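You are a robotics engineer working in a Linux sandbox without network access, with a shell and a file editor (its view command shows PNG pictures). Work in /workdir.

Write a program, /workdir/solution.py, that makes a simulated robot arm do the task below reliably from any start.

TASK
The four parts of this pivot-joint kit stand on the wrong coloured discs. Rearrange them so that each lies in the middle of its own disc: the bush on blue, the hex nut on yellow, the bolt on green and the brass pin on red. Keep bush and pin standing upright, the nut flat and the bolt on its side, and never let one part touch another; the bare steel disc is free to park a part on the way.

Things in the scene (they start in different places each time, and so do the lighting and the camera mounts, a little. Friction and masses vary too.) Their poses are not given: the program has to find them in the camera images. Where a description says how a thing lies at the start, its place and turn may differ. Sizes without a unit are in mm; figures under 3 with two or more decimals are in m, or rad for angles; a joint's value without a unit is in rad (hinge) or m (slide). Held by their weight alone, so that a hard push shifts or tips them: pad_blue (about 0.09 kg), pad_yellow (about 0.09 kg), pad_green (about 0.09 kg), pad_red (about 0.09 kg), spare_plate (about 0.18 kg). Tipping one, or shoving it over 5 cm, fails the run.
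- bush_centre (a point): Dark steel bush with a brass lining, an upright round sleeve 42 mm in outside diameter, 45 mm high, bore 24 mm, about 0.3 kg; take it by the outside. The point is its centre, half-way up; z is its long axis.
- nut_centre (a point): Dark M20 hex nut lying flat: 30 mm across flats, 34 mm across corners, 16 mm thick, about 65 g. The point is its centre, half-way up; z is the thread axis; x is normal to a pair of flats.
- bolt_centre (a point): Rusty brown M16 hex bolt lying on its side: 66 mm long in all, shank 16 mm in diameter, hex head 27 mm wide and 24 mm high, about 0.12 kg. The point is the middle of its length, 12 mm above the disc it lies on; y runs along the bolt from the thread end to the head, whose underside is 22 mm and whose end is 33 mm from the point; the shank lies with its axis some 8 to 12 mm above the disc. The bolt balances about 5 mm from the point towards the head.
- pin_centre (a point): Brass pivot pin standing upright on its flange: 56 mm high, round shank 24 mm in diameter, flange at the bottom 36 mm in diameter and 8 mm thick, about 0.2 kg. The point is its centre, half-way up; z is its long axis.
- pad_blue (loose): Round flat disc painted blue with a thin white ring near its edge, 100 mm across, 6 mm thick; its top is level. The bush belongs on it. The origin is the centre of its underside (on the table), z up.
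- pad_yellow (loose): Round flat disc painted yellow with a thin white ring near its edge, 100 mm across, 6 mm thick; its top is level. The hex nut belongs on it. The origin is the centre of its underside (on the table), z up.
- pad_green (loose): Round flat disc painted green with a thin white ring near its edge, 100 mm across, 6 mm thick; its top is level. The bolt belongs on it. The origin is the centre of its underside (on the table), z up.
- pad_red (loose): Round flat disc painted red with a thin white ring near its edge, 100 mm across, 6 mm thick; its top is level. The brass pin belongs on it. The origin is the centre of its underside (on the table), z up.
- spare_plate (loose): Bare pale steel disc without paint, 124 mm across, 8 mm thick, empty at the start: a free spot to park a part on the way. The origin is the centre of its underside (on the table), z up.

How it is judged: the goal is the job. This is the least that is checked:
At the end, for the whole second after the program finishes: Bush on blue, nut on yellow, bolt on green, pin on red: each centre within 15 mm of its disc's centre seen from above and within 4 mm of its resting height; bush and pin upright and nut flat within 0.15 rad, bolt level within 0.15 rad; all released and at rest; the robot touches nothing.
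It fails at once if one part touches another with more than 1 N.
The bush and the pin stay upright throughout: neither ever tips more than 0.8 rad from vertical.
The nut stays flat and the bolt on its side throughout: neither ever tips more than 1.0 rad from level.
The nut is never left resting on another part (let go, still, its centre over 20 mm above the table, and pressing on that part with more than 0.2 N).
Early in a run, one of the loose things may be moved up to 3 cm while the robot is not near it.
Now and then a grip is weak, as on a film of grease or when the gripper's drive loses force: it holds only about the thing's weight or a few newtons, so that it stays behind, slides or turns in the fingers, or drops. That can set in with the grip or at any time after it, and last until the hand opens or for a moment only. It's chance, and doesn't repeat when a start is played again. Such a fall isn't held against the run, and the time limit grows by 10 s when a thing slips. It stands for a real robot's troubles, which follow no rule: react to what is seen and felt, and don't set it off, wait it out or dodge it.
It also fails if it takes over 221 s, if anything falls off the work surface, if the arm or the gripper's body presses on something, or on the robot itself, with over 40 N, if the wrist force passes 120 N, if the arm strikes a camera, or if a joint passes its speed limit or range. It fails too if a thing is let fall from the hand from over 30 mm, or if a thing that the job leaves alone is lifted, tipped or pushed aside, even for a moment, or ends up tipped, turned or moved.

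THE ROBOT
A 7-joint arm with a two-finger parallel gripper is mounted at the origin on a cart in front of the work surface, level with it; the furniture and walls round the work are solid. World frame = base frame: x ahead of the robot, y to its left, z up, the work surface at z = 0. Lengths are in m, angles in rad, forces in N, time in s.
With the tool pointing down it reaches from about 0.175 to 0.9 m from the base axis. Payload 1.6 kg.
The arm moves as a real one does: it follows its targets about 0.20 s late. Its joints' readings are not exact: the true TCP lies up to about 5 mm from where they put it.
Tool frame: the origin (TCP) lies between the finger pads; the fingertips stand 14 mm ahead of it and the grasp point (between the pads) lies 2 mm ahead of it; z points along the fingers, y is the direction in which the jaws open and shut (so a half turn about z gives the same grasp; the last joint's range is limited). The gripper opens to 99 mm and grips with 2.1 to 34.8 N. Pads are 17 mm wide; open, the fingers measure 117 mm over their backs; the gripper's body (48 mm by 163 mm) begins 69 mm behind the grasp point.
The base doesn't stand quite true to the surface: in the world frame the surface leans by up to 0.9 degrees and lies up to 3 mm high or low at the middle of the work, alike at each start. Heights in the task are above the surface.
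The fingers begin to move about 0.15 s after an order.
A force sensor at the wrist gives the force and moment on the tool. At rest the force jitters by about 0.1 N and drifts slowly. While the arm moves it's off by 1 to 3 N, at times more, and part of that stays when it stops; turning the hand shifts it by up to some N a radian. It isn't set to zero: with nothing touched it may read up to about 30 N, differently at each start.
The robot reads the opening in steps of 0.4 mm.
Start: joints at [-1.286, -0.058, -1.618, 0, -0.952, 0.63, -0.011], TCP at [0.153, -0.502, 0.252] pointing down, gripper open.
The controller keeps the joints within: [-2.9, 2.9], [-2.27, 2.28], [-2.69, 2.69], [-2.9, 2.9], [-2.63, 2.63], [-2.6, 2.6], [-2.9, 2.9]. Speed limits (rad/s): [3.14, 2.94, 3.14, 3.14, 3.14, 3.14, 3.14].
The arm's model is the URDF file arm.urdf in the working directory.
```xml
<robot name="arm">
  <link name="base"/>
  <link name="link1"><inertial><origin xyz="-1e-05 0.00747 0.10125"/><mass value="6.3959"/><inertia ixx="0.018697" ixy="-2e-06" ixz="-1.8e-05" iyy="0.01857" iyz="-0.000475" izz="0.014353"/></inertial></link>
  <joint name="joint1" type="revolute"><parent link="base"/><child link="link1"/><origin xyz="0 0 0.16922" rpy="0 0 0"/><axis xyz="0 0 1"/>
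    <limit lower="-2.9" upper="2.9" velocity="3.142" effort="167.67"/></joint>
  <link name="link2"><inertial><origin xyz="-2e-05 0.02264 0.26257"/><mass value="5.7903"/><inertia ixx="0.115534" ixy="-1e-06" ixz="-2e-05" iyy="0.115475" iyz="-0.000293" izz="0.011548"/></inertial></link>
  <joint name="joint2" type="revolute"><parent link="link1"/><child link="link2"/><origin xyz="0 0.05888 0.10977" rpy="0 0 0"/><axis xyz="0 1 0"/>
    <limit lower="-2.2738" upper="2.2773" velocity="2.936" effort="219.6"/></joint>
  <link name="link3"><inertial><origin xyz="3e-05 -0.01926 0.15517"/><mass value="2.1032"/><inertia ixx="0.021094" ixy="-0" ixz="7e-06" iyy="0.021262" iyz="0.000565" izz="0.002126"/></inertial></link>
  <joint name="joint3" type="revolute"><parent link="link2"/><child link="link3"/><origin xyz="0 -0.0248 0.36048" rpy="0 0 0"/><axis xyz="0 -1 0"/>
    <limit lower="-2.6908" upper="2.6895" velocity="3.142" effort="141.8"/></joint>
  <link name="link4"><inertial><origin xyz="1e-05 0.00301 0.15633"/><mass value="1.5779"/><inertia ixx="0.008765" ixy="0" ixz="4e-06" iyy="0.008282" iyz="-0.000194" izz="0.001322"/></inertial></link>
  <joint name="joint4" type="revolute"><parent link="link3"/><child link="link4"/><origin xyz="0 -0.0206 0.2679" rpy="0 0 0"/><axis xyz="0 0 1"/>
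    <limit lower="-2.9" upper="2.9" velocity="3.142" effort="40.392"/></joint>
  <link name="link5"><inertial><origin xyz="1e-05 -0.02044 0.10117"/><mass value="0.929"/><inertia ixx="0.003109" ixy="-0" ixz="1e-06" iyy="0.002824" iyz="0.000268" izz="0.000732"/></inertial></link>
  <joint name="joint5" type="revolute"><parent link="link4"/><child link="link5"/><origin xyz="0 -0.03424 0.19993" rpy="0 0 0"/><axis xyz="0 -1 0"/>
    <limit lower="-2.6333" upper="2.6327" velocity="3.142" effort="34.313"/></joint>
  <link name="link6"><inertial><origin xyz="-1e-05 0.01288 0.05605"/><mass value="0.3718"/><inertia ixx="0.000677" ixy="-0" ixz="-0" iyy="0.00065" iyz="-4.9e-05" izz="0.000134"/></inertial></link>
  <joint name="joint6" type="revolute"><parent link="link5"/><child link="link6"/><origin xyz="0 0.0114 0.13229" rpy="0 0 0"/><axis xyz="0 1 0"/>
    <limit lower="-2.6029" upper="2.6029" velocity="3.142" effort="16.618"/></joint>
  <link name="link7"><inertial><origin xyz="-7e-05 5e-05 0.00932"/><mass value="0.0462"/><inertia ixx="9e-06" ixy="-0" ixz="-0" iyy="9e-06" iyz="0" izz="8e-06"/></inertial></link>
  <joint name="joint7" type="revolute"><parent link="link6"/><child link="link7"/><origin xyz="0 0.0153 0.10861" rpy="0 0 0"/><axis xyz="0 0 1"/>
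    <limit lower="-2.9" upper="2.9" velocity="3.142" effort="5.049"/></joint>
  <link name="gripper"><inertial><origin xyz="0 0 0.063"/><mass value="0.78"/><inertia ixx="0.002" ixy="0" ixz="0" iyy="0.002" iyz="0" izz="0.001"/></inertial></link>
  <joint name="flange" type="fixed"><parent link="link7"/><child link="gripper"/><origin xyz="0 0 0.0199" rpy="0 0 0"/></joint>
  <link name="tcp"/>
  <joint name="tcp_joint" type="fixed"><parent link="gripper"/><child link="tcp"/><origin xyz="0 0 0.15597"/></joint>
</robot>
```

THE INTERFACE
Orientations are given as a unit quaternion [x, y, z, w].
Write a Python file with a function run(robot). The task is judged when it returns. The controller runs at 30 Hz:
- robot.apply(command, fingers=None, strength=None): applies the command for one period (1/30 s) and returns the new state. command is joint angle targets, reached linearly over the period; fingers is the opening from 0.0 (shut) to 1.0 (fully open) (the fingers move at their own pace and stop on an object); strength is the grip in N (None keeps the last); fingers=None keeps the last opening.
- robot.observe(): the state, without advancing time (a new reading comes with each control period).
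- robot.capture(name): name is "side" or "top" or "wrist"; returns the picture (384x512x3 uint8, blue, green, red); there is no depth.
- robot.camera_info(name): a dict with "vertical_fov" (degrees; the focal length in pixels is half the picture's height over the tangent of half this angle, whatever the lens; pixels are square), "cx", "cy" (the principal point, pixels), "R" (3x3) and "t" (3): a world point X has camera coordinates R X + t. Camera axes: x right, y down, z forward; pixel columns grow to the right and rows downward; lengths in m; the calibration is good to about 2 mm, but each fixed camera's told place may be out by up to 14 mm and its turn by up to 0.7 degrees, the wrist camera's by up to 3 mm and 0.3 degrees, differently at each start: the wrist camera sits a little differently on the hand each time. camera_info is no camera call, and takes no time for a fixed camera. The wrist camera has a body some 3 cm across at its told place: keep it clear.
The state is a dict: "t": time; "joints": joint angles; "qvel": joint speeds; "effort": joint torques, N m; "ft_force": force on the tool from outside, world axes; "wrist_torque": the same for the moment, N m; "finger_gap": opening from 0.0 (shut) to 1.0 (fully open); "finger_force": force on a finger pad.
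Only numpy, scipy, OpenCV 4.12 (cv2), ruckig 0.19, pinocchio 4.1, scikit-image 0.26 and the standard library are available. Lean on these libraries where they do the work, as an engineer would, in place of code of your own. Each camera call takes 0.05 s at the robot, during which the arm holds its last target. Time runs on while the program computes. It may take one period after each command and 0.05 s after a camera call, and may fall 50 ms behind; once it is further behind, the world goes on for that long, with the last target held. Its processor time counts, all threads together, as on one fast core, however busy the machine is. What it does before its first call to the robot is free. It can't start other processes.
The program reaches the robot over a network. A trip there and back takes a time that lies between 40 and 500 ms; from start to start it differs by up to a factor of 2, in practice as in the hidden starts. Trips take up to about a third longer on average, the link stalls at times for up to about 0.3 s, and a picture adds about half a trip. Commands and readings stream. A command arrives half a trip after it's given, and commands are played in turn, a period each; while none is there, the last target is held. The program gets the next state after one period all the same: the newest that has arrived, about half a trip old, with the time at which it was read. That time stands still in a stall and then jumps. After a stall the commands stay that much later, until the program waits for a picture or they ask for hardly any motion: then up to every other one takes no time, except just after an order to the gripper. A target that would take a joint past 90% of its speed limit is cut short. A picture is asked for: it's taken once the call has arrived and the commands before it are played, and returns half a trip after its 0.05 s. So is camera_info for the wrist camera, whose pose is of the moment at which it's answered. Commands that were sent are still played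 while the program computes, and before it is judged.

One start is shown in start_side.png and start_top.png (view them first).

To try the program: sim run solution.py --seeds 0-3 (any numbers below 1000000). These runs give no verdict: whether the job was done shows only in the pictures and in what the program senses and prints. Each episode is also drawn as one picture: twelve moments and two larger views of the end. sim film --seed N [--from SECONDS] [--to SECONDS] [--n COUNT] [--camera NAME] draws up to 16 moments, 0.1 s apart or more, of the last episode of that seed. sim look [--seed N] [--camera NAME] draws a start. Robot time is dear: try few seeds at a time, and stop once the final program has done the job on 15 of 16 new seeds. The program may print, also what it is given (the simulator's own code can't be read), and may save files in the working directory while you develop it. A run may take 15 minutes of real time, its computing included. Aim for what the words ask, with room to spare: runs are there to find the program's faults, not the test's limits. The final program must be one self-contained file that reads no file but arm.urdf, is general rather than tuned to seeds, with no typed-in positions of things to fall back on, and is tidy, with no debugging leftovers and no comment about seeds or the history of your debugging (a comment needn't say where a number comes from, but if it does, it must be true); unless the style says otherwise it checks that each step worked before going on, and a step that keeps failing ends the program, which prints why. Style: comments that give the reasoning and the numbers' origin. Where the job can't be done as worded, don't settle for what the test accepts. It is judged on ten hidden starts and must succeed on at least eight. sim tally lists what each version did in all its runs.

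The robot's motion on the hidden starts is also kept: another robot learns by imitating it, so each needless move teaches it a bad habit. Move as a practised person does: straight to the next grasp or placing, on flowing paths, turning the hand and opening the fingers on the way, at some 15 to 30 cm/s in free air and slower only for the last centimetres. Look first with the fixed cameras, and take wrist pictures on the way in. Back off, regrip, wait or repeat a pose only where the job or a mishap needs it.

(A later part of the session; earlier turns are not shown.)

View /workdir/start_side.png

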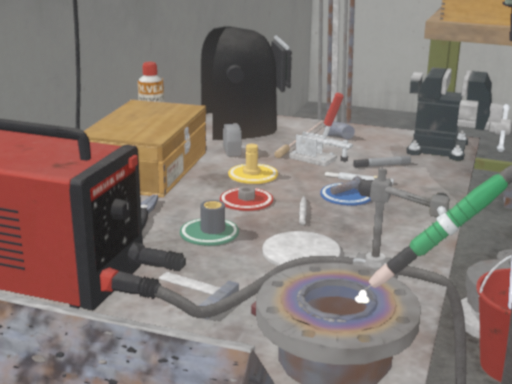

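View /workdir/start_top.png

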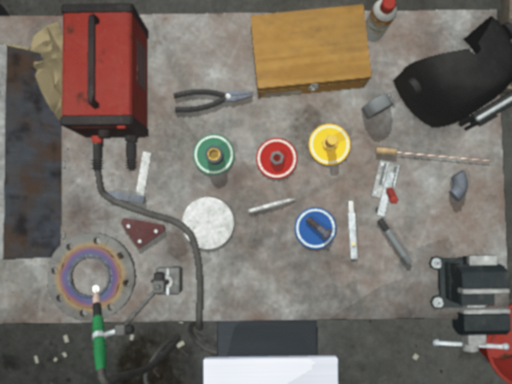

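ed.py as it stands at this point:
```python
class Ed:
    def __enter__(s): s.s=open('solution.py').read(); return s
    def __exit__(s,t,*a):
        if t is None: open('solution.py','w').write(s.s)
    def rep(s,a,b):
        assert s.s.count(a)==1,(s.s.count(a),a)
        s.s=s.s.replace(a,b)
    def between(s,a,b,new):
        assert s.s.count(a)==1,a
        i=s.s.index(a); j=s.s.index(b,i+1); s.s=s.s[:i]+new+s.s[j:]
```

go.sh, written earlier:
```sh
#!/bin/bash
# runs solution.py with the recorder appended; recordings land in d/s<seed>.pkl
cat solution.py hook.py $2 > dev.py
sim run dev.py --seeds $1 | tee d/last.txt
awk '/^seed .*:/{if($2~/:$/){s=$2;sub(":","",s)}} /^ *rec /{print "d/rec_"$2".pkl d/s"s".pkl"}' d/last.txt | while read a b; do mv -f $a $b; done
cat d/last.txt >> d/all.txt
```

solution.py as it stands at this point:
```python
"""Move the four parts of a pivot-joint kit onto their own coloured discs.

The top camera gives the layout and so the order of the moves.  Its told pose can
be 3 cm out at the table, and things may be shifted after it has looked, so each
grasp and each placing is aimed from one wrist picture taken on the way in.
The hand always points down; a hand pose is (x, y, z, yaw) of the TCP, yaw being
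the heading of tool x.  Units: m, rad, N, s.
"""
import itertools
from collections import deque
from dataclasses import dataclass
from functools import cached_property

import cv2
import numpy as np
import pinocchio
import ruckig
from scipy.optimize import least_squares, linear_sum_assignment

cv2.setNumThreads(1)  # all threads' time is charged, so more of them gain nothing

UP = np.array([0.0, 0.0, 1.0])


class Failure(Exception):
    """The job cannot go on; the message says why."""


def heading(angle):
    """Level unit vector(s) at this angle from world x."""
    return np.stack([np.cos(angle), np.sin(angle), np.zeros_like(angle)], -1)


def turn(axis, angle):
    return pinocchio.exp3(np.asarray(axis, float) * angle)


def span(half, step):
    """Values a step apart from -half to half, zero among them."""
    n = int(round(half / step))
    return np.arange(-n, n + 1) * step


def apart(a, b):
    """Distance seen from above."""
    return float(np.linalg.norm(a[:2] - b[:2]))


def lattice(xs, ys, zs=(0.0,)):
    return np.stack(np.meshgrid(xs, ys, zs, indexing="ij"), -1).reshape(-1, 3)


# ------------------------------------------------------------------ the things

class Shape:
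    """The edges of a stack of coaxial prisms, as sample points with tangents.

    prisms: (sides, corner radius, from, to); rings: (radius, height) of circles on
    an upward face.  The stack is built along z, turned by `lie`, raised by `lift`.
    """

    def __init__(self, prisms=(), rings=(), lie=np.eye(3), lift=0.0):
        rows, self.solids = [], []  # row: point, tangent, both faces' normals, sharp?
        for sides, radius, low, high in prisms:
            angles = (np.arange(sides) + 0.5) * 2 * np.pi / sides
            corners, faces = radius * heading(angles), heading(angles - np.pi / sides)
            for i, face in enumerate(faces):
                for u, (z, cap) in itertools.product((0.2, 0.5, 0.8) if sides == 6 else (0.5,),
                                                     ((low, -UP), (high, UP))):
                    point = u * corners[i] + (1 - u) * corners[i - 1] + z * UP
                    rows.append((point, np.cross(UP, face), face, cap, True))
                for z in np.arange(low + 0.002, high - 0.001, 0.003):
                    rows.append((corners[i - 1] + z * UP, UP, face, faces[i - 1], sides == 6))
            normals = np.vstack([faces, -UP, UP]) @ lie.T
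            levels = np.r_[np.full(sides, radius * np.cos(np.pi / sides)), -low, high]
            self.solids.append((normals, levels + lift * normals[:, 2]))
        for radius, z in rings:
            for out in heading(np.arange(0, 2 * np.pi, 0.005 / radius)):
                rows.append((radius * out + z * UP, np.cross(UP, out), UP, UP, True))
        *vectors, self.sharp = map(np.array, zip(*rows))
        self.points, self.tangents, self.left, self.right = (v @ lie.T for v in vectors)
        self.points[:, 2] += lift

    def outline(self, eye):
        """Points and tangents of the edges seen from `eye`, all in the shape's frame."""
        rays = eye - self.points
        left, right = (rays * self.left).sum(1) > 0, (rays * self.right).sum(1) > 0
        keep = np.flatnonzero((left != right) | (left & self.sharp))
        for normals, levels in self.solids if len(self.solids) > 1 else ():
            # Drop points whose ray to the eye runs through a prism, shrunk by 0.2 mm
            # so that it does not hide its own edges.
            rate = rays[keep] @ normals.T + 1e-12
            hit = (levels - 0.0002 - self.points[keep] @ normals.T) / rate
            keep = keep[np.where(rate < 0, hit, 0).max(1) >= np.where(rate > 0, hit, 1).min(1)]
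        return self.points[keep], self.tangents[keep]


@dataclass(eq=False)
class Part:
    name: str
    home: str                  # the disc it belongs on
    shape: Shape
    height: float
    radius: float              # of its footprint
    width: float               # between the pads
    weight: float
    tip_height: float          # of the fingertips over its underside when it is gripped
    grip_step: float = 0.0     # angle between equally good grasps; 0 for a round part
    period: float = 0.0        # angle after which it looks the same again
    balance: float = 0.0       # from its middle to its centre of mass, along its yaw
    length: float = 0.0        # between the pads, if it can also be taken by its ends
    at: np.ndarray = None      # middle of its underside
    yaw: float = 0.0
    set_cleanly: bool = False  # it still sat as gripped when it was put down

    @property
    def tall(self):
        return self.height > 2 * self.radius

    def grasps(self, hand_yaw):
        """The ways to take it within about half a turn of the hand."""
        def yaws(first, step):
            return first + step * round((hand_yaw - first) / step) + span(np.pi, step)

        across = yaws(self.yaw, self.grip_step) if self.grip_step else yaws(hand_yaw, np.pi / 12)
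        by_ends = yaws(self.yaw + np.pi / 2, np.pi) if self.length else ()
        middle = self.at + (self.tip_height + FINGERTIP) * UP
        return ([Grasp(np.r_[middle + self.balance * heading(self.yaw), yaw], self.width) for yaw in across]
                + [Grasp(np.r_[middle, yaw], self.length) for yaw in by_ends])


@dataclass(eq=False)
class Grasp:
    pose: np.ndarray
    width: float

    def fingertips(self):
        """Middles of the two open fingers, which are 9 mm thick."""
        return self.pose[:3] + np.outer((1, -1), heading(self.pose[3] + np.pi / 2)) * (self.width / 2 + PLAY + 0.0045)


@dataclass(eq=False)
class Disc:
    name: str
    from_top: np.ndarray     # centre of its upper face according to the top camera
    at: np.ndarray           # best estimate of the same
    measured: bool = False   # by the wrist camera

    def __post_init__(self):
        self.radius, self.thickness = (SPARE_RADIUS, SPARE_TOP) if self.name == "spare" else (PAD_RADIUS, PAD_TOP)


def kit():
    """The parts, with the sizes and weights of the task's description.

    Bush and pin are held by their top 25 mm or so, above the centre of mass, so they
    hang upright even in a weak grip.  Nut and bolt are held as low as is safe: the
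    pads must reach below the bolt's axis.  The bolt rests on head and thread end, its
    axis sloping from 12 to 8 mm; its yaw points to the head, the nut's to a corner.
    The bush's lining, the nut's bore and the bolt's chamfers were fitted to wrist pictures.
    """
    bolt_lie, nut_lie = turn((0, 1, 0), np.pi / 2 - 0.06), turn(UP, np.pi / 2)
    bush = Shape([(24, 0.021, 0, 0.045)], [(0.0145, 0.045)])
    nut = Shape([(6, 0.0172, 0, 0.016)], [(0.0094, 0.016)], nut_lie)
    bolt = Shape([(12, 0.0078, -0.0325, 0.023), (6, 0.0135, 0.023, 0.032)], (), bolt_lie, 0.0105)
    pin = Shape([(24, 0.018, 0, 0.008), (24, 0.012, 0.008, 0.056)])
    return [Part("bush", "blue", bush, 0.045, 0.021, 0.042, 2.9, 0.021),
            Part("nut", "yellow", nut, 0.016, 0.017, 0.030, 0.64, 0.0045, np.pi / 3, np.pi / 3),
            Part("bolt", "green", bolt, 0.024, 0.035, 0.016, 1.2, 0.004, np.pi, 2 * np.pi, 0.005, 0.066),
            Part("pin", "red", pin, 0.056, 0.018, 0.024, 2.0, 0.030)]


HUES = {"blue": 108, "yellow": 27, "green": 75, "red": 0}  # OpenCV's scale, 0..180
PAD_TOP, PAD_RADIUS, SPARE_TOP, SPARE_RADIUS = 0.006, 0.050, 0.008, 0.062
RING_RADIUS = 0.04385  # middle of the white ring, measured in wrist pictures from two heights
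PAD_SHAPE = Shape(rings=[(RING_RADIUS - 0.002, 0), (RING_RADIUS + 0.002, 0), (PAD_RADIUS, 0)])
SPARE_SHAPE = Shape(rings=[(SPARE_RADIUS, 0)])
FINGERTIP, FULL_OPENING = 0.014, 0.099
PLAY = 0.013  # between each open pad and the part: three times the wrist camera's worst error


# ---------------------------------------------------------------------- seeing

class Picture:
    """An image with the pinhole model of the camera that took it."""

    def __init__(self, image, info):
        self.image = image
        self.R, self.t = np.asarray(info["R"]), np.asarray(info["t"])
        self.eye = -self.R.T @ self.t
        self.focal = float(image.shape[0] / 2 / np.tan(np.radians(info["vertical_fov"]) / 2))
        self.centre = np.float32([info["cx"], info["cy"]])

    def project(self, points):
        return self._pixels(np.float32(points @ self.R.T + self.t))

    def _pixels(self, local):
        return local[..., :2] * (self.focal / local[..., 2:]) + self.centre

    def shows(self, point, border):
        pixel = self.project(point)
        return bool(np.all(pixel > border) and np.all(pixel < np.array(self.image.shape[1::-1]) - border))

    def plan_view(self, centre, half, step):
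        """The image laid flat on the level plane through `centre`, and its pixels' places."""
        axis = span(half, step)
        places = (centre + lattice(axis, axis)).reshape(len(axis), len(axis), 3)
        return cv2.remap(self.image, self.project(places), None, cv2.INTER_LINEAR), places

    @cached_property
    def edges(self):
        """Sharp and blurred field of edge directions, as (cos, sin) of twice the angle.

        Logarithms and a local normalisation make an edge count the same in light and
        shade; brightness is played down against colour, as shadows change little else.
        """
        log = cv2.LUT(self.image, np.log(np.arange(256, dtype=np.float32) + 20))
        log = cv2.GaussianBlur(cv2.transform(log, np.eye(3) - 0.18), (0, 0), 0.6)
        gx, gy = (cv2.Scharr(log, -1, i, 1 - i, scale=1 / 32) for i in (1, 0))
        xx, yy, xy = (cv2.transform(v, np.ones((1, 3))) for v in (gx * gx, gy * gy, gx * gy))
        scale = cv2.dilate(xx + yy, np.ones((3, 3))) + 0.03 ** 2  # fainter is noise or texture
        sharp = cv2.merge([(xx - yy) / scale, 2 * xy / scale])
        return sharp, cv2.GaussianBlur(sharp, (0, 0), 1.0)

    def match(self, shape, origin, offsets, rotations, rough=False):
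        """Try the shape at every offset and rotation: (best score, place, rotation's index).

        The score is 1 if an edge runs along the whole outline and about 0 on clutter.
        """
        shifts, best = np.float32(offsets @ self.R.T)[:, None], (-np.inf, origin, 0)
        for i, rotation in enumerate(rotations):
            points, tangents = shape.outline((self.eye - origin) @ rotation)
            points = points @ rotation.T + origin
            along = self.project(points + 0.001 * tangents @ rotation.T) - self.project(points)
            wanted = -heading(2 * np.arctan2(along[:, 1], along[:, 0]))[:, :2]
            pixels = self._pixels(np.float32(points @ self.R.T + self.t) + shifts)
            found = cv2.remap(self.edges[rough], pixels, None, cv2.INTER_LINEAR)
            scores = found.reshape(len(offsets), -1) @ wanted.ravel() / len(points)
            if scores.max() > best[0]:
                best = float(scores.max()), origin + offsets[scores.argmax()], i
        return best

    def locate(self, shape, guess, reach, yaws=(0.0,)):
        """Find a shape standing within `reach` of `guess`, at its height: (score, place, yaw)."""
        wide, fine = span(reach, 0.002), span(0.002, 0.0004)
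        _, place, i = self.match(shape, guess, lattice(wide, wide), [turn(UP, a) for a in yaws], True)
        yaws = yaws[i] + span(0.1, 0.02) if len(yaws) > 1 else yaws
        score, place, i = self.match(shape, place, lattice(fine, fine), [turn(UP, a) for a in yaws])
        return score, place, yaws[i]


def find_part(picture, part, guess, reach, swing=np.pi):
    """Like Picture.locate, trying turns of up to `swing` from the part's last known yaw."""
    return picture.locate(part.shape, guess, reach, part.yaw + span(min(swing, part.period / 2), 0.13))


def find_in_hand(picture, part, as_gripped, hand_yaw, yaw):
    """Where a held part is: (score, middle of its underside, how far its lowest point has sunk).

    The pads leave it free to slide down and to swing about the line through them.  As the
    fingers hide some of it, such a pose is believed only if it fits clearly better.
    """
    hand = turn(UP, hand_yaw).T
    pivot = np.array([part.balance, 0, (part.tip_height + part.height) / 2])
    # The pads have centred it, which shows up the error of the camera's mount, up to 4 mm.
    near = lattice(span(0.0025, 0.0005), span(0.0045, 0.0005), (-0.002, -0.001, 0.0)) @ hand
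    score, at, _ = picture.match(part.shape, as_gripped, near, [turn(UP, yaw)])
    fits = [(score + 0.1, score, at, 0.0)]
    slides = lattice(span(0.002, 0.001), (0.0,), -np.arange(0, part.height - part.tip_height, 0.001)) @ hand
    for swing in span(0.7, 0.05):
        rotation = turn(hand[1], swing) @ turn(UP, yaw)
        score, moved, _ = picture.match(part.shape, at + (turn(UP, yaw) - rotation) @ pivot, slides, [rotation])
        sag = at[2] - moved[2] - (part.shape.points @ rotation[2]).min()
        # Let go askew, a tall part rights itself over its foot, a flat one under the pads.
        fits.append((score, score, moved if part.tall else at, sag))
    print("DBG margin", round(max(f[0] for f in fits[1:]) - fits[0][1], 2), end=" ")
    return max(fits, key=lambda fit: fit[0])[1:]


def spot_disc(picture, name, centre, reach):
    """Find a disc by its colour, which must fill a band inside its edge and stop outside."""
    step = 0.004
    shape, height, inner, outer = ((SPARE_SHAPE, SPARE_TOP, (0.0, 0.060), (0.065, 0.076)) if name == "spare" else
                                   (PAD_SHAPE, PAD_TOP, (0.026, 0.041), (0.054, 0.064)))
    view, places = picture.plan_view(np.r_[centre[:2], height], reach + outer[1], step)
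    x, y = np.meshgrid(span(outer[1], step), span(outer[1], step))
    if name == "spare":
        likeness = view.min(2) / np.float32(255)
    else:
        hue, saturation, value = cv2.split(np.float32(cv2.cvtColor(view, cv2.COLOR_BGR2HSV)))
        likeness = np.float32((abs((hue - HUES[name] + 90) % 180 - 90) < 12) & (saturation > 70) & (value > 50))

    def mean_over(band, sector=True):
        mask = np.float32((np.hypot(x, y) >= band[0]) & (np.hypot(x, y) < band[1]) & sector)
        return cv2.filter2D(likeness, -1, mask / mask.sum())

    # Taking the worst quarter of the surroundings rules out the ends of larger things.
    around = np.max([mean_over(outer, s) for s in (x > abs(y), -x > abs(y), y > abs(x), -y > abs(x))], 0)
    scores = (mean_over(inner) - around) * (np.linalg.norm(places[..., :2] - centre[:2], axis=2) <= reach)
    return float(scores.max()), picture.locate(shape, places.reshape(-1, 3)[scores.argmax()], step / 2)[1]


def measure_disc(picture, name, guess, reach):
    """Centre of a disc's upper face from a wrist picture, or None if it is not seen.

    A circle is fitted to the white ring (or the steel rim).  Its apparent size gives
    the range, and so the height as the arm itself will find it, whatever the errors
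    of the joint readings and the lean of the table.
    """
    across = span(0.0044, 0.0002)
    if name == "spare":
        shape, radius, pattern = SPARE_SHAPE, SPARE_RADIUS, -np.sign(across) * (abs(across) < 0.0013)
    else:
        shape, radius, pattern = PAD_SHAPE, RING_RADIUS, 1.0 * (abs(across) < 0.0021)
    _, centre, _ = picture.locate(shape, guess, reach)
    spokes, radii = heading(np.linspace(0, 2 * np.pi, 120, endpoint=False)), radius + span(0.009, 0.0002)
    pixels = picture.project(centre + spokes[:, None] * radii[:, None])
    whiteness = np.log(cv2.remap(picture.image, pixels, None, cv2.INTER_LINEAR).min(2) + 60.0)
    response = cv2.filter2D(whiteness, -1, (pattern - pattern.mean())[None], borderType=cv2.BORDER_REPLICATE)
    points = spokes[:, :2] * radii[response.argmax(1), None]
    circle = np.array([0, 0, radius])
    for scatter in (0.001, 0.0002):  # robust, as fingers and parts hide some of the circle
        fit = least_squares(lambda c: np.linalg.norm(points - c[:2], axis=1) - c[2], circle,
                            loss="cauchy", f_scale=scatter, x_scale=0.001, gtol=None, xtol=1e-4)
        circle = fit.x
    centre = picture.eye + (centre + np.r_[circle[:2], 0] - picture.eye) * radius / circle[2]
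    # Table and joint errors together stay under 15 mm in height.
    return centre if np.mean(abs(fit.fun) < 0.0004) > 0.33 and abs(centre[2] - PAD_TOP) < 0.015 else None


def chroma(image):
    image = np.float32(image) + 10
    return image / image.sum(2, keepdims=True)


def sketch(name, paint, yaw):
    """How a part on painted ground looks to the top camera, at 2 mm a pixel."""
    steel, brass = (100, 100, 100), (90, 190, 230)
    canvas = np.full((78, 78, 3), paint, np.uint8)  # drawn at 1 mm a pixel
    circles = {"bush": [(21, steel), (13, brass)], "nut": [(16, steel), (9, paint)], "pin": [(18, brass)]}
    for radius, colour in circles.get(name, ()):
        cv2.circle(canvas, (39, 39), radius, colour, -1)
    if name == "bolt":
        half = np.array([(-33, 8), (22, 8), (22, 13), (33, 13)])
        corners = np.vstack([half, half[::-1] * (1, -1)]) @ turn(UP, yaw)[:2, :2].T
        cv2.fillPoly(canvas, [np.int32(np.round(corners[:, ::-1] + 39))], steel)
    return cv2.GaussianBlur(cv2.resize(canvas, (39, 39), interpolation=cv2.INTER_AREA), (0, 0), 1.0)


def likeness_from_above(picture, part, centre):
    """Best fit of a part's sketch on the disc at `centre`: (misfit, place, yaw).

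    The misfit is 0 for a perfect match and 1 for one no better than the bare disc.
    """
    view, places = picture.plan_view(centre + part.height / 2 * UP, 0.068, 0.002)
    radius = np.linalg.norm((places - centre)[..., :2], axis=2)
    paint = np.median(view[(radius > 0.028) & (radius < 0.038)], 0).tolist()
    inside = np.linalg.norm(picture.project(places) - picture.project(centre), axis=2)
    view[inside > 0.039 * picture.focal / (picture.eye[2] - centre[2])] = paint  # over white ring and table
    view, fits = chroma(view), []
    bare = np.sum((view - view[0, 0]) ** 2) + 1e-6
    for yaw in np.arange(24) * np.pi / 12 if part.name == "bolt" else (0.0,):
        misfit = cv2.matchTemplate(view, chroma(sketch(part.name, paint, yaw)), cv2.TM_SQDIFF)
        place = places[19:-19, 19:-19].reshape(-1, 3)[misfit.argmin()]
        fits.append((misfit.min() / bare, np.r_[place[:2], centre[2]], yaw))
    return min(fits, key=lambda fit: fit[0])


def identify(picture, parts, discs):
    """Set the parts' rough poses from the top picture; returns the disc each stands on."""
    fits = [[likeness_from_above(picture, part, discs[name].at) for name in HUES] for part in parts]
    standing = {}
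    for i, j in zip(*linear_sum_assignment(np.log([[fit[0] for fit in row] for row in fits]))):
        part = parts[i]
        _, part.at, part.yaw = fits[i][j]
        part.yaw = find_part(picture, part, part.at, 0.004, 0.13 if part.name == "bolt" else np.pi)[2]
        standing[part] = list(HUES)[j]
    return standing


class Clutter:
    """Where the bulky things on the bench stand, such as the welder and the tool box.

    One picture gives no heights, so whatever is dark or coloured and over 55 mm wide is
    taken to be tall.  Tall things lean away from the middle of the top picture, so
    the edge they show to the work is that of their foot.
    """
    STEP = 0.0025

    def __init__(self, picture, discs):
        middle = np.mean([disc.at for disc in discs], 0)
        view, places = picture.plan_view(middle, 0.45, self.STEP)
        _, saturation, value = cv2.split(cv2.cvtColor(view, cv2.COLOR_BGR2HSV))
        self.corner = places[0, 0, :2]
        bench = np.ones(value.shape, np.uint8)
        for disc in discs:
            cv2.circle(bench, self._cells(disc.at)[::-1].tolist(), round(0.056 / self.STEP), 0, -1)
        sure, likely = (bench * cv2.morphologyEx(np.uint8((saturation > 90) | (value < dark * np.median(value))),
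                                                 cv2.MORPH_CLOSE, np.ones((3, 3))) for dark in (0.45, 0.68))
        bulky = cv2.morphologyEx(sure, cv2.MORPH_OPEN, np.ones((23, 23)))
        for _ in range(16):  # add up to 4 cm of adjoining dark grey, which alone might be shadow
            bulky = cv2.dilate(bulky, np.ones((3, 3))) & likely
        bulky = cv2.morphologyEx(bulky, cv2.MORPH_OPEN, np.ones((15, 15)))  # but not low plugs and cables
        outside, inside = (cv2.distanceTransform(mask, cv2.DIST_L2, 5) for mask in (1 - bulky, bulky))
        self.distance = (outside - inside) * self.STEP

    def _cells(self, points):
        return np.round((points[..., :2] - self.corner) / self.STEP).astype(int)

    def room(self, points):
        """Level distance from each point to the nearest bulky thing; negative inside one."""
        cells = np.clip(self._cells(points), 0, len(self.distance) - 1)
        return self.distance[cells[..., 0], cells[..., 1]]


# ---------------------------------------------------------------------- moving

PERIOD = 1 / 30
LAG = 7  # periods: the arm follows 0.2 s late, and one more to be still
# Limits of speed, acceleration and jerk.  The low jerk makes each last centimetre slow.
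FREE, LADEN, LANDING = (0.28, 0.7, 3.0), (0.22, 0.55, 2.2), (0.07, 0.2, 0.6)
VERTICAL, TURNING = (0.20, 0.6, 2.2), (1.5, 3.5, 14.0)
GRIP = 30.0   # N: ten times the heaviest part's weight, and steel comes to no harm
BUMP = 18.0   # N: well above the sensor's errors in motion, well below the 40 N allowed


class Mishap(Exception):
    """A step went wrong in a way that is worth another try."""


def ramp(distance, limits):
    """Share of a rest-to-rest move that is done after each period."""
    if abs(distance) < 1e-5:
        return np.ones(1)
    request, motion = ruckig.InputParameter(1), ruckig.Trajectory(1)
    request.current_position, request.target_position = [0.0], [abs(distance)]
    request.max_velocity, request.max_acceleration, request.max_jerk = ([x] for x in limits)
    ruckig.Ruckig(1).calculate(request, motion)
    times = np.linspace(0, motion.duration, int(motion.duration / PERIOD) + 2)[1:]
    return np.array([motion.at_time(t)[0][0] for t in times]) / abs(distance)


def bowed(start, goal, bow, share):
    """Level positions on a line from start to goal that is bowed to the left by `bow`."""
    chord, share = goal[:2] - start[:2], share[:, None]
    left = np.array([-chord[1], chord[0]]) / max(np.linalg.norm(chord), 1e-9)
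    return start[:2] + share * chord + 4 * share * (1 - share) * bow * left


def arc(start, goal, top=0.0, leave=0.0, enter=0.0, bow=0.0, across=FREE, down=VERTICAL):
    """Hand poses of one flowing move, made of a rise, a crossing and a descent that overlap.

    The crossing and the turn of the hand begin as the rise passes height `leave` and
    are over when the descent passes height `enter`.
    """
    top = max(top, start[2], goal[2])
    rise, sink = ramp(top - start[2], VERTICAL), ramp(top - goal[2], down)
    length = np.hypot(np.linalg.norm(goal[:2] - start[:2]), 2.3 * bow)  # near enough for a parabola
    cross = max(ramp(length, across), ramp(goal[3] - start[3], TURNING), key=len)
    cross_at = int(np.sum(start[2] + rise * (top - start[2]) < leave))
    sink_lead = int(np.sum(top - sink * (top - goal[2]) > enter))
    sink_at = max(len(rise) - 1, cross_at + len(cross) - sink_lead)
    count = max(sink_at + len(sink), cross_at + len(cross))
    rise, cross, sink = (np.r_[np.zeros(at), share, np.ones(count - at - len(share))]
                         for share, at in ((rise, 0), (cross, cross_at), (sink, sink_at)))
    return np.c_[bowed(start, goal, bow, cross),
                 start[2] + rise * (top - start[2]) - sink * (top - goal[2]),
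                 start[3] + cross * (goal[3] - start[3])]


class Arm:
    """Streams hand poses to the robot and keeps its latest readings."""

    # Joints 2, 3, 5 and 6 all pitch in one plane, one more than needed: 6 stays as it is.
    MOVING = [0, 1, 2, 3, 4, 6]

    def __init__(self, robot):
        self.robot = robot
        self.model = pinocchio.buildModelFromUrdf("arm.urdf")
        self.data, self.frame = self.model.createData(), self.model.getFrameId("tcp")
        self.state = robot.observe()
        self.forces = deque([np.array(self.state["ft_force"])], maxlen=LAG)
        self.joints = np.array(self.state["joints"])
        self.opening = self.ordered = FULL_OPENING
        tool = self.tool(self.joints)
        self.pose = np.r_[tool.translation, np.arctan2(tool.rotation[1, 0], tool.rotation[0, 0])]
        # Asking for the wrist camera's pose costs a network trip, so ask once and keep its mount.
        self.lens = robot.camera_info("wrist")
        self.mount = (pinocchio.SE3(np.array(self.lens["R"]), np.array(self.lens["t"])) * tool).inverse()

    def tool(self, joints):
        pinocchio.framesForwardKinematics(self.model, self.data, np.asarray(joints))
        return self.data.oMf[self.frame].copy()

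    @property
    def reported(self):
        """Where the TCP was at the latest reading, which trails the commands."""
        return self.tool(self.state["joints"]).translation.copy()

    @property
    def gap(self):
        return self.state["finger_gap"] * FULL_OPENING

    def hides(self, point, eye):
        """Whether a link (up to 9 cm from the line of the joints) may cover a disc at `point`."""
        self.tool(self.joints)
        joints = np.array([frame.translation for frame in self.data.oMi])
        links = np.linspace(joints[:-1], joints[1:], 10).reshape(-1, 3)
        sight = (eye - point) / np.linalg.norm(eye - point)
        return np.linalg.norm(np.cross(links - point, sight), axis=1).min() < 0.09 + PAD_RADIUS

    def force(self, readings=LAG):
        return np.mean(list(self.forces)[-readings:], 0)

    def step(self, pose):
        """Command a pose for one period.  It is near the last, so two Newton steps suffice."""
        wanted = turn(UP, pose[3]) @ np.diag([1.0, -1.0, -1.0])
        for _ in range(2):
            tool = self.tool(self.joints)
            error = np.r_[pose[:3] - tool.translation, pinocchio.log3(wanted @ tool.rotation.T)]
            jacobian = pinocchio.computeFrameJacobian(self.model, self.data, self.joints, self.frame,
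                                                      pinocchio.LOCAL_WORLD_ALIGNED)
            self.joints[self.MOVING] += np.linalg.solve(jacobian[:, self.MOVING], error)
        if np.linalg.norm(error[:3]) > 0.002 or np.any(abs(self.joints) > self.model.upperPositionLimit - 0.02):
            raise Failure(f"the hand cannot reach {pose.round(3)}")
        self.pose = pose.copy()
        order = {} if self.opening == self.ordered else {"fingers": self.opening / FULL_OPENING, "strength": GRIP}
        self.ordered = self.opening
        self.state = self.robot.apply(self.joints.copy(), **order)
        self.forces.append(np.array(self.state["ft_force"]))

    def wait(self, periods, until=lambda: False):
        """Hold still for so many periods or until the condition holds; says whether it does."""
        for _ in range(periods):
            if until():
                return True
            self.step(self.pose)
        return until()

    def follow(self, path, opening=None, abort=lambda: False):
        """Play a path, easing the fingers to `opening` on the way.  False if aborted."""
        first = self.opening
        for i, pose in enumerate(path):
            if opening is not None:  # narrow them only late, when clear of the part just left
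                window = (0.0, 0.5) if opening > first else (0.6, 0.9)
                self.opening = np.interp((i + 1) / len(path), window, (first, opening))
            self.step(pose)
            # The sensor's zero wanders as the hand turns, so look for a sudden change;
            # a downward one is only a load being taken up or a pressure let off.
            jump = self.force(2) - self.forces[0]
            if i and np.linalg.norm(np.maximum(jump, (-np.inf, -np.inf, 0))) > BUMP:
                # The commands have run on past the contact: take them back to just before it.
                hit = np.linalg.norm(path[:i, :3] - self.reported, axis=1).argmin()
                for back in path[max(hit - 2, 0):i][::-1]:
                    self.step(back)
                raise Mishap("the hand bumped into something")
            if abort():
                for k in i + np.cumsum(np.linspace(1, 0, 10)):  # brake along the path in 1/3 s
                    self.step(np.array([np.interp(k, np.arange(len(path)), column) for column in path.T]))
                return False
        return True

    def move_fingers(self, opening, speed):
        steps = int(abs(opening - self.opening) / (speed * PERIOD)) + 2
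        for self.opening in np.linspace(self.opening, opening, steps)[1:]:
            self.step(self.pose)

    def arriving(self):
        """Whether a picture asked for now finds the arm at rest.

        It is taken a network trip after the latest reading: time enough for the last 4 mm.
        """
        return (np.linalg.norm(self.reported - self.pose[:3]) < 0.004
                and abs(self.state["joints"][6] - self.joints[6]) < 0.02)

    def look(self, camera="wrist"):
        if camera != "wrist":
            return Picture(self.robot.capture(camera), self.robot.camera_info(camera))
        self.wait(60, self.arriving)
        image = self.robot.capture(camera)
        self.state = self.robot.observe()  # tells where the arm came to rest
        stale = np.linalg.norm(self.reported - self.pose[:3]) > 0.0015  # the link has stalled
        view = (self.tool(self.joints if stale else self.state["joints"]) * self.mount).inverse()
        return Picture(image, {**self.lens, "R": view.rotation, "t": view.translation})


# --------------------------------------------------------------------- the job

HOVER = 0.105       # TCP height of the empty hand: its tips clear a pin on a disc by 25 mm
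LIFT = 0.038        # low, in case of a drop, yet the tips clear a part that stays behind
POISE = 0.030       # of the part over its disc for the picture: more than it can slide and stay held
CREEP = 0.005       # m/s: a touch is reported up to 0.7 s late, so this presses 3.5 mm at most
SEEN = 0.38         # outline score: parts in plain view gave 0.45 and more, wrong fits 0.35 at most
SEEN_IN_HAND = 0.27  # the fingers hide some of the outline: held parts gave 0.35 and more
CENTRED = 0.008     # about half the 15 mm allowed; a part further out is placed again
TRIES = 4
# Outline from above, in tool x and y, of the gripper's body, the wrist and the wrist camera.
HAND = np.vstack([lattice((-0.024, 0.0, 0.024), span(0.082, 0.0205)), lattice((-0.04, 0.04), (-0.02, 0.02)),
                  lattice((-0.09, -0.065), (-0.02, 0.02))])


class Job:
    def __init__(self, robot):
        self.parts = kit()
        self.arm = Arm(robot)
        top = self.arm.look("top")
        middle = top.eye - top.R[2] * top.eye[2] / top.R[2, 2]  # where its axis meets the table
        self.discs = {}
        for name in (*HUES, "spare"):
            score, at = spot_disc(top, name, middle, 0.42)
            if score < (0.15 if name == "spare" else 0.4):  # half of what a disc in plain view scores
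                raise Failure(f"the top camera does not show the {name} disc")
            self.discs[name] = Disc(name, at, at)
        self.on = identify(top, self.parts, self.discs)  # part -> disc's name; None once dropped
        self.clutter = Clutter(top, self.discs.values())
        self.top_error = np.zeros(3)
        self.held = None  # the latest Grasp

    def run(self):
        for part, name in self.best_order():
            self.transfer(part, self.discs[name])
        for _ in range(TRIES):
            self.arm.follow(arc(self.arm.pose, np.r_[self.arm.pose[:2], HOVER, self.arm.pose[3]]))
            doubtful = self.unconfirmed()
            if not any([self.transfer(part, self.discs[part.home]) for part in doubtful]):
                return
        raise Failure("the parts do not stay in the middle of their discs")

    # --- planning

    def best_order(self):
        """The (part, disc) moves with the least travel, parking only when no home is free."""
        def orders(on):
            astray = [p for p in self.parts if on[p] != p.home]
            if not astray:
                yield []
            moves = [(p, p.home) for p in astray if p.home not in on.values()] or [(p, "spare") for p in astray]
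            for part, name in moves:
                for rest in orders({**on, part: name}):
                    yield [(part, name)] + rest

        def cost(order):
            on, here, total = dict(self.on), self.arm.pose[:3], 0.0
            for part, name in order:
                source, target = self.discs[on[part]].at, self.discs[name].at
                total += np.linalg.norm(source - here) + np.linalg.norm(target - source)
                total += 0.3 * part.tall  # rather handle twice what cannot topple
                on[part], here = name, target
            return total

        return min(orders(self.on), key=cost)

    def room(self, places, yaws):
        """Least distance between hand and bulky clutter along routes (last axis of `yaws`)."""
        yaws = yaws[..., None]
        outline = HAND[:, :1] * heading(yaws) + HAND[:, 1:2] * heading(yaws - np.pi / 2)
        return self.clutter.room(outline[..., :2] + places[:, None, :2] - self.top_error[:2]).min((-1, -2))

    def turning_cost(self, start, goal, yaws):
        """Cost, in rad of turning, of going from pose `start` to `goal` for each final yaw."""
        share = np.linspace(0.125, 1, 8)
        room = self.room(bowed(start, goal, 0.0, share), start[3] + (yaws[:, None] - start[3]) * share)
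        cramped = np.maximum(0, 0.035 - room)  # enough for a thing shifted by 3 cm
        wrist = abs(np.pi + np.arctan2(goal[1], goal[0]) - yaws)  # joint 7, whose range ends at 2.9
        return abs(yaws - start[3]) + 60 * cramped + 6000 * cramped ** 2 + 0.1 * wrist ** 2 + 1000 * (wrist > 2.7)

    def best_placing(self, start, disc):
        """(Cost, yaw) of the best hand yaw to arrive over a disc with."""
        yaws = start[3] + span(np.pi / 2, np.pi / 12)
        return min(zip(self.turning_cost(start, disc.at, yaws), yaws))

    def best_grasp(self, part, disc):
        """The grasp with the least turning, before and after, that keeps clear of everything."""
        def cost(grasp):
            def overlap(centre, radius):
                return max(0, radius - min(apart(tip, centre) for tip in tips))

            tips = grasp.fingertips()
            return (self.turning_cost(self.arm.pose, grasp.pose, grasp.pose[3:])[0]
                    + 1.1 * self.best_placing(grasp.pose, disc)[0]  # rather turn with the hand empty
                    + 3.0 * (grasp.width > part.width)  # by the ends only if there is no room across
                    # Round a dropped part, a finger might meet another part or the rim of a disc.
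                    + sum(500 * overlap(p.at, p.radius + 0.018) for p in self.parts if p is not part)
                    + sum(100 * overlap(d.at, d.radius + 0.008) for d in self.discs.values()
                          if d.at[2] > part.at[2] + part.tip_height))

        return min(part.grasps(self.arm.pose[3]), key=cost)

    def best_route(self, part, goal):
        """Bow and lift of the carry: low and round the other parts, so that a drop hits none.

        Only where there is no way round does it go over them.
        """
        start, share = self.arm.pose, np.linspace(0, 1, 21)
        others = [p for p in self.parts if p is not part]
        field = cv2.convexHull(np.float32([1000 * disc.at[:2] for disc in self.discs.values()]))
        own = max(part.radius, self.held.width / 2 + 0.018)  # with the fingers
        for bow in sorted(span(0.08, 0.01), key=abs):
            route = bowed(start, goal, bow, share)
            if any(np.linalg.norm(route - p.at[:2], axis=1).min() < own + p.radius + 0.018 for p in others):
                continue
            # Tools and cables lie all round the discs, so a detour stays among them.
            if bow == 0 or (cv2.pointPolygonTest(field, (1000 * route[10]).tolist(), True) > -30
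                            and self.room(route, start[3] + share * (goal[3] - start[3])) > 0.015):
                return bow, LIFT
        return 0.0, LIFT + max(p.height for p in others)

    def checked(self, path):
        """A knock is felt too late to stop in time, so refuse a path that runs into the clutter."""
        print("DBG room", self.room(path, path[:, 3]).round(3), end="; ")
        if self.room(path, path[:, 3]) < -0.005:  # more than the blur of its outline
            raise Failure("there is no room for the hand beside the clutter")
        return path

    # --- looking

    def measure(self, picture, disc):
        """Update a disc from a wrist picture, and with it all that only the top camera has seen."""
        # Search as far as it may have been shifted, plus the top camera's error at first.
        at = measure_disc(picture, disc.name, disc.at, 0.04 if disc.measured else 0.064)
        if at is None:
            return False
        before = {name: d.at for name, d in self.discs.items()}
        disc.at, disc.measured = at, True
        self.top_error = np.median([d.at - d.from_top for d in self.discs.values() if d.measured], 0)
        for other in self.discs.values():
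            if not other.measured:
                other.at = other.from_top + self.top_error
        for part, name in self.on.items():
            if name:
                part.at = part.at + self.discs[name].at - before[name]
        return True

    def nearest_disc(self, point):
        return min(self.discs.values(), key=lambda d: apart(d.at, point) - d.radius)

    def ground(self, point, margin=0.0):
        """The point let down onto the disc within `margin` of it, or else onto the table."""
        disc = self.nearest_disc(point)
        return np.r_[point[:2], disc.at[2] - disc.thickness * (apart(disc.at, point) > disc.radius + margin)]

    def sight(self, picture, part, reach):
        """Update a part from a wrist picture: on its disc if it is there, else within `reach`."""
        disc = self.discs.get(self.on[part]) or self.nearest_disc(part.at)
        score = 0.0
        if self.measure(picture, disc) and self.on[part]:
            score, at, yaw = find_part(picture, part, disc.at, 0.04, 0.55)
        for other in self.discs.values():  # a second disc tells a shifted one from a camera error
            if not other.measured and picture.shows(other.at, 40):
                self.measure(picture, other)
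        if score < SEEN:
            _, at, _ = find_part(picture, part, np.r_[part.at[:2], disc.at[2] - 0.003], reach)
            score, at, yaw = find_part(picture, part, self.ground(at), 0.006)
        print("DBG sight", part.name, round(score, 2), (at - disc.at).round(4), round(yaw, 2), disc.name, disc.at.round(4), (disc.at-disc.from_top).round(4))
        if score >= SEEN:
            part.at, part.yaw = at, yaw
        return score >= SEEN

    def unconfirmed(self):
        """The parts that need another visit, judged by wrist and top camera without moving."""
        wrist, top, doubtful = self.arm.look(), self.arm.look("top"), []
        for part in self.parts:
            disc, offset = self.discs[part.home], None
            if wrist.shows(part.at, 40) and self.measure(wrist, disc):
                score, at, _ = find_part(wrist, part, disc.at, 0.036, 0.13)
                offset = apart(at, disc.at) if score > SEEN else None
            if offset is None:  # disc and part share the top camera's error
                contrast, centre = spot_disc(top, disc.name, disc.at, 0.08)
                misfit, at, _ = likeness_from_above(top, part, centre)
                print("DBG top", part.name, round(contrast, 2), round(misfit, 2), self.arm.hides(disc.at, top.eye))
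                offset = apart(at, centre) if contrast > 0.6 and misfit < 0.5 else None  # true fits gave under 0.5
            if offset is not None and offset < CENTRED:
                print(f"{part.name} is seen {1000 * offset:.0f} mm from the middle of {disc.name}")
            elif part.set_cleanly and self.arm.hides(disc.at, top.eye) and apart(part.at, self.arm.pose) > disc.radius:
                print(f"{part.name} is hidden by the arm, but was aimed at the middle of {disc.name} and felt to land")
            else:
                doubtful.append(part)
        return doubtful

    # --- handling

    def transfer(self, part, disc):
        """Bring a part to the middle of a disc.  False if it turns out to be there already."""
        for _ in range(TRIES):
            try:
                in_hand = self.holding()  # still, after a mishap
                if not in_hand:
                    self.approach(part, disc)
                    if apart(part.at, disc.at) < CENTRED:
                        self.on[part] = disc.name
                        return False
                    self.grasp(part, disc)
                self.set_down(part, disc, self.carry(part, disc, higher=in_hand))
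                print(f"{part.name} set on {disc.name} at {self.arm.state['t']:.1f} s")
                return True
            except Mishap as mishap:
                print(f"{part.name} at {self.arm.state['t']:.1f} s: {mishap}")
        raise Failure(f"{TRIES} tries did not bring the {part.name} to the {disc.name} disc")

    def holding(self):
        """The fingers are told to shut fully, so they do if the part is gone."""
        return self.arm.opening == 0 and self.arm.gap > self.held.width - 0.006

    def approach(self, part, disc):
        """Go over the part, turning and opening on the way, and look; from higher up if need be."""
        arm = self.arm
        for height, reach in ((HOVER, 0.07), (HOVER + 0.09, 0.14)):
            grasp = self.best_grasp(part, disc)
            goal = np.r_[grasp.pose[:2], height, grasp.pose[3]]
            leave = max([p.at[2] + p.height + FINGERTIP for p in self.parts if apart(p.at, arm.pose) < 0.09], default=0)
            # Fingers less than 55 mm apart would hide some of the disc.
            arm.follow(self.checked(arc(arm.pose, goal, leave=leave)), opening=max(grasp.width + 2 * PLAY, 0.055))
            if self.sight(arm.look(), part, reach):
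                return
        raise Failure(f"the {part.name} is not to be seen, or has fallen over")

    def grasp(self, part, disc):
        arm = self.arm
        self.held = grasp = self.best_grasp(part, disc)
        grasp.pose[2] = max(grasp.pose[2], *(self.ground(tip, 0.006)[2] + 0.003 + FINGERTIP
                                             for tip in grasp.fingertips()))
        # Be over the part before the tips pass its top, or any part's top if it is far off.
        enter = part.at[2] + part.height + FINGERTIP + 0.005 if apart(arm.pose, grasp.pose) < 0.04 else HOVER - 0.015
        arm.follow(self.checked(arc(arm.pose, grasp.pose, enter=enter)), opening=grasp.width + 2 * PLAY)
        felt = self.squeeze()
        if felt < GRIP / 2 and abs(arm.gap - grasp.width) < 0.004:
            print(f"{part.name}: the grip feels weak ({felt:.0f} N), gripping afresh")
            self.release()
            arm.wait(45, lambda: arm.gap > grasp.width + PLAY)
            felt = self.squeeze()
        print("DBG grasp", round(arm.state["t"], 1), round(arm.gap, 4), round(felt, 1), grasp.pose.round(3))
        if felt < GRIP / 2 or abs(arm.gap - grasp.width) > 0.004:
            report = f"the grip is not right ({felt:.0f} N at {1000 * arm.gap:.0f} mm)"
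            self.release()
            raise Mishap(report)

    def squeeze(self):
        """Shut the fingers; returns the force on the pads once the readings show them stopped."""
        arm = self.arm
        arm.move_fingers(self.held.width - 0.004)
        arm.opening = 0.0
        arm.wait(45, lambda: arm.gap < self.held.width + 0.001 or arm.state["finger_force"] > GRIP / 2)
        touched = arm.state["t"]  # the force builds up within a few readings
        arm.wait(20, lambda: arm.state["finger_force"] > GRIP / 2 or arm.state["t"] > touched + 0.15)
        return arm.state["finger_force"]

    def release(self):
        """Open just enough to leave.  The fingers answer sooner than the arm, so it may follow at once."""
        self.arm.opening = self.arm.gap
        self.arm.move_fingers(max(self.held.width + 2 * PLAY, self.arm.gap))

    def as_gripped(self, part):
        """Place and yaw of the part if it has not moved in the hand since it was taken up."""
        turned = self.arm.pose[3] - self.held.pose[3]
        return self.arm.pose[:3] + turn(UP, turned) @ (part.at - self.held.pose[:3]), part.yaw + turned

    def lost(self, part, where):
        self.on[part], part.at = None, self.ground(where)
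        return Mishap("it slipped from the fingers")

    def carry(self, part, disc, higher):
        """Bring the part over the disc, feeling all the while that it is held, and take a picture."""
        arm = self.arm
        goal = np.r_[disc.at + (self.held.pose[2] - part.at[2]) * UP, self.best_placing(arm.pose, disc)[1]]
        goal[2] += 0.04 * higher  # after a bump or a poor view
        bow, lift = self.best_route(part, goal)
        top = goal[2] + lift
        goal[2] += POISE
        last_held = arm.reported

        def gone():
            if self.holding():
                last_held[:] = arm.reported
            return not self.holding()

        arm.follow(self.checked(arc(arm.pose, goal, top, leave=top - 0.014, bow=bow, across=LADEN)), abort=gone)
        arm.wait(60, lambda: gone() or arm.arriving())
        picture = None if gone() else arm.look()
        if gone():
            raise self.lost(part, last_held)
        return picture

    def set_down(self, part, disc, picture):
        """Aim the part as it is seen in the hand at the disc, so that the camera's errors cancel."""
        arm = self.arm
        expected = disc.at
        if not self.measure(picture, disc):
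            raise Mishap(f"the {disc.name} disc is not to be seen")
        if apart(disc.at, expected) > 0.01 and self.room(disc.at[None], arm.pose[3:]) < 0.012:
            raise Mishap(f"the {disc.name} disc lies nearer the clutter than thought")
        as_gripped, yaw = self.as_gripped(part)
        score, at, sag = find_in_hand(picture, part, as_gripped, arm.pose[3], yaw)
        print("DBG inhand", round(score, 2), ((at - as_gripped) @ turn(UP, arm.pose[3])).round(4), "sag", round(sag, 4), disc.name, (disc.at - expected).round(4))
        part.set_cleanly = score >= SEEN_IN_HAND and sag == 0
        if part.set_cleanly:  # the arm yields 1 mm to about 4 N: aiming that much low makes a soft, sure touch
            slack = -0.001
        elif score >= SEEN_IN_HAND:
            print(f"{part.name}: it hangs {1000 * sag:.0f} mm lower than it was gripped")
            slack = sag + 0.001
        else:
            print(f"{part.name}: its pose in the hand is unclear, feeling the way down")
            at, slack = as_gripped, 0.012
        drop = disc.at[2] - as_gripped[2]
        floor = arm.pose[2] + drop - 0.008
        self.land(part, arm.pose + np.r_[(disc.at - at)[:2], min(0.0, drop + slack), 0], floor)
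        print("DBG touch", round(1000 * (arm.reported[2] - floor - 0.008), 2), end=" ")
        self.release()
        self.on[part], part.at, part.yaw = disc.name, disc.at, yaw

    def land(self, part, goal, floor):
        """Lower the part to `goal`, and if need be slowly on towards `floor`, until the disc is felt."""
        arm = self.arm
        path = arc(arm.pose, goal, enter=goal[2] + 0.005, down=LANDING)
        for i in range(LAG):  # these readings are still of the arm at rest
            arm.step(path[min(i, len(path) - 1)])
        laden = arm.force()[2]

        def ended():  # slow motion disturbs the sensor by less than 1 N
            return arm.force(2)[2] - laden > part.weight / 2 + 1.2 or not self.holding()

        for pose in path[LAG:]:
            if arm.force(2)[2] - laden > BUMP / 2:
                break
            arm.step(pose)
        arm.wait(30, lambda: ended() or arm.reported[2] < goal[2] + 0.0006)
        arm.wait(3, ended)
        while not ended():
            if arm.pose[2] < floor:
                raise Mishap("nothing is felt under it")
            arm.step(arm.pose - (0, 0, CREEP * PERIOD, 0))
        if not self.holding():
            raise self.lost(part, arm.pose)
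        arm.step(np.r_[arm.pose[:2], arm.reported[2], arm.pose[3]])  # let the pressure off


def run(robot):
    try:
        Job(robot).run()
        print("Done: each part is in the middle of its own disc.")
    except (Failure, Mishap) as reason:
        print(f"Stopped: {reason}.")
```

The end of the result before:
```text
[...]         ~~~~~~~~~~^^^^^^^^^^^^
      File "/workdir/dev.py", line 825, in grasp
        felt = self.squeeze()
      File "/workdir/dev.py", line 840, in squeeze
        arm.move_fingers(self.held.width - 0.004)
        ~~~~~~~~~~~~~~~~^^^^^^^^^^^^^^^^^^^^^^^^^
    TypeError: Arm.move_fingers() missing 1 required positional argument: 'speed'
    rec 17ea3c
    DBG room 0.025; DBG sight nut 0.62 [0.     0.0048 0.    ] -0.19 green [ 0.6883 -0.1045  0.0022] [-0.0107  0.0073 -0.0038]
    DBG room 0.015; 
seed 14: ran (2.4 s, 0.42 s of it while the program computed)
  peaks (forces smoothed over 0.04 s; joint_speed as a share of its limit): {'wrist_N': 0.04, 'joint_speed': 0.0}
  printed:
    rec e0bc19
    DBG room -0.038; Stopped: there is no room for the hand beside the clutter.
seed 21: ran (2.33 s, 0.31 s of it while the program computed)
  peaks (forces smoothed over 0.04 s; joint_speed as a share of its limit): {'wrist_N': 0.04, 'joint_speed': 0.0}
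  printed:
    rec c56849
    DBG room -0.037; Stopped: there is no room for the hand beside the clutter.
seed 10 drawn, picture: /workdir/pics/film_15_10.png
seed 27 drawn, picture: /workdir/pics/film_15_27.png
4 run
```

```bash
cd /workdir; python - <<'E'
from ed import Ed
with Ed() as e:
    e.rep('''    def move_fingers(self, opening, speed):
        steps = int(abs(opening - self.opening) / (speed * PERIOD)) + 2
''','''    def move_fingers(self, opening):
        """At 0.1 m/s, well under their own pace, so that the pad that touches first does not knock."""
        steps = int(abs(opening - self.opening) / (0.1 * PERIOD)) + 2
''')
    e.between('    def room(self, places','    def best_placing','''    def room(self, places, yaws):
        """Distance from the hand to the bulky clutter at each place (last axis of `yaws`)."""
        yaws = yaws[..., None]
        outline = HAND[:, :1] * heading(yaws) + HAND[:, 1:2] * heading(yaws - np.pi / 2)
        return self.clutter.room(outline[..., :2] + places[:, None, :2] - self.top_error[:2]).min(-1)

    def turning_cost(self, start, goal, yaws):
        """Cost, in rad of turning, of going from pose `start` to `goal` for each final yaw."""
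        share = np.linspace(0.9 if start[2] > ALOFT else 0.125, 1, 8)  # from aloft it comes down late
        room = self.room(bowed(start, goal, 0.0, share), start[3] + (yaws[:, None] - start[3]) * share)
        lack = np.maximum(0, 0.035 - room)  # enough for a thing shifted by 3 cm
        cramped = 30 * lack + 3000 * lack ** 2
        wrist = abs(np.pi + np.arctan2(goal[1], goal[0]) - yaws)  # joint 7, whose range ends at 2.9
        return abs(yaws - start[3]) + cramped.max(1) + cramped[:, -1] + 0.1 * wrist ** 2 + 1000 * (wrist > 2.7)

''')
    e.rep("(goal[3] - start[3])) > 0.015)","(goal[3] - start[3])).min() > 0.015)")
    e.between('        print("DBG room"','            raise Failure("there is no room','''        room = self.room(path, path[:, 3])[path[:, 2] < ALOFT]
        print("DBG room", room.min(initial=1).round(3), end="; ")
        if np.any(room < -0.005):  # more than the blur of its outline
''')
    e.rep("arm.pose[3:]) < 0.012:","arm.pose[3:])[0] < 0.012:")
    e.rep("LIFT = 0.038 ","ALOFT = 0.17        # TCP height at which the gripper's body clears the welder (about 0.18 high) by 5 cm\nLIFT = 0.038 ")
E
wc -l solution.py; ./go.sh 10 | cut -c1-170
```

```text
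945 solution.py
seed 10: ran (66.83 s, 0.48 s of it while the program computed)
  peaks (forces smoothed over 0.04 s; joint_speed as a share of its limit): {'wrist_N': 17.53, 'joint_speed': 0.55}
  printed:
    rec 76f04d
    DBG room 0.018; DBG sight nut 0.65 [ 0.0016 -0.0016  0.    ] 0.3 red [ 0.6919 -0.085   0.0014] [ 0.0061  0.0042 -0.0046]
    DBG room 0.018; DBG grasp 7.0 0.0294 30.0 [ 0.694 -0.087  0.02   2.394]
    DBG room 0.018; DBG margin -0.0 DBG inhand 0.54 [ 0.0005 -0.0015  0.    ] sag 0.0 spare [-0.0003 -0.0019  0.0016]
    DBG touch -1.15 nut set on spare at 12.9 s
    DBG room 0.057; DBG sight pin 0.65 [ 0.004  -0.0004  0.    ] 0.0 yellow [0.6445 0.0703 0.0017] [ 0.0007  0.0003 -0.0043]
    DBG room 0.057; DBG grasp 17.6 0.0236 30.0 [0.649 0.07  0.046 2.394]
    DBG room 0.02; DBG margin 0.01 DBG inhand 0.61 [ 0.     -0.0015 -0.002 ] sag 0.0 red [ 0.     -0.0007  0.0009]
    DBG touch 2.79 pin set on red at 22.1 s
    DBG room 0.02; DBG sight nut 0.57 [0.002 0.    0.   ] 0.26 spare [0.4391 0.027  0.004 ] [ 0.0017 -0.0011 -0.004 ]
    DBG room 0.203; DBG grasp 27.1 0.0294 30.1 [0.441 0.027 0.022 2.354]
    DBG room 0.062; DBG margin 0.0 DBG inhand 0.53 [ 0.     -0.0015 -0.001 ] sag 0.0 yellow [ 0.0001 -0.0002  0.0006]
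    DBG touch 1.54 nut set on yellow at 31.8 s
    DBG room 0.016; DBG sight bolt 0.66 [-0.0004  0.004   0.    ] 0.05 blue [0.667  0.239  0.0024] [ 0.002   0.0026 -0.0036]
    DBG room 0.016; DBG grasp 36.4 0.0652 29.9 [0.667 0.243 0.02  1.621]
    DBG room 0.016; DBG margin 0.01 DBG inhand 0.49 [-0.    -0.002  0.   ] sag 0.0 spare [ 0.0016 -0.001   0.    ]
    DBG touch -0.82 bolt set on spare at 42.4 s
    DBG room 0.168; DBG sight bush 0.69 [0.0032 0.0036 0.    ] 0.0 green [ 0.5277 -0.1383  0.001 ] [ 0.0023 -0.0047 -0.005 ]
    DBG room 0.178; DBG grasp 46.9 0.0416 30.1 [ 0.531 -0.135  0.036  1.621]
    DBG room 0.032; DBG margin -0.0 DBG inhand 0.69 [ 0.0005 -0.0015  0.    ] sag 0.0 blue [ 0.0009 -0.0012  0.0001]
    DBG touch 0.55 bush set on blue at 52.6 s
    DBG room 0.032; DBG sight bolt 0.63 [ 0.0008 -0.0004  0.    ] 0.05 spare [0.4371 0.026  0.0035] [-0.0003 -0.0021 -0.0045]
    DBG room 0.196; DBG grasp 58.0 0.0153 30.2 [0.443 0.026 0.021 3.192]
    DBG room 0.172; DBG margin 0.01 DBG inhand 0.48 [ 0.0005 -0.0015 -0.001 ] sag 0.0 green [-0.0039 -0.0006  0.0002]
    DBG touch 0.85 bolt set on green at 62.7 s
    DBG top bush 0.87 0.06 False
    bush is seen 6 mm from the middle of blue
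    DBG top nut 0.9 0.41 False
    nut is seen 3 mm from the middle of yellow
    bolt is seen 1 mm from the middle of green
    DBG top pin 0.86 0.19 False
    pin is seen 6 mm from the middle of red
    Done: each part is in the middle of its own disc.
seed 10 drawn, picture: /workdir/pics/film_16_10.png
1 run
```

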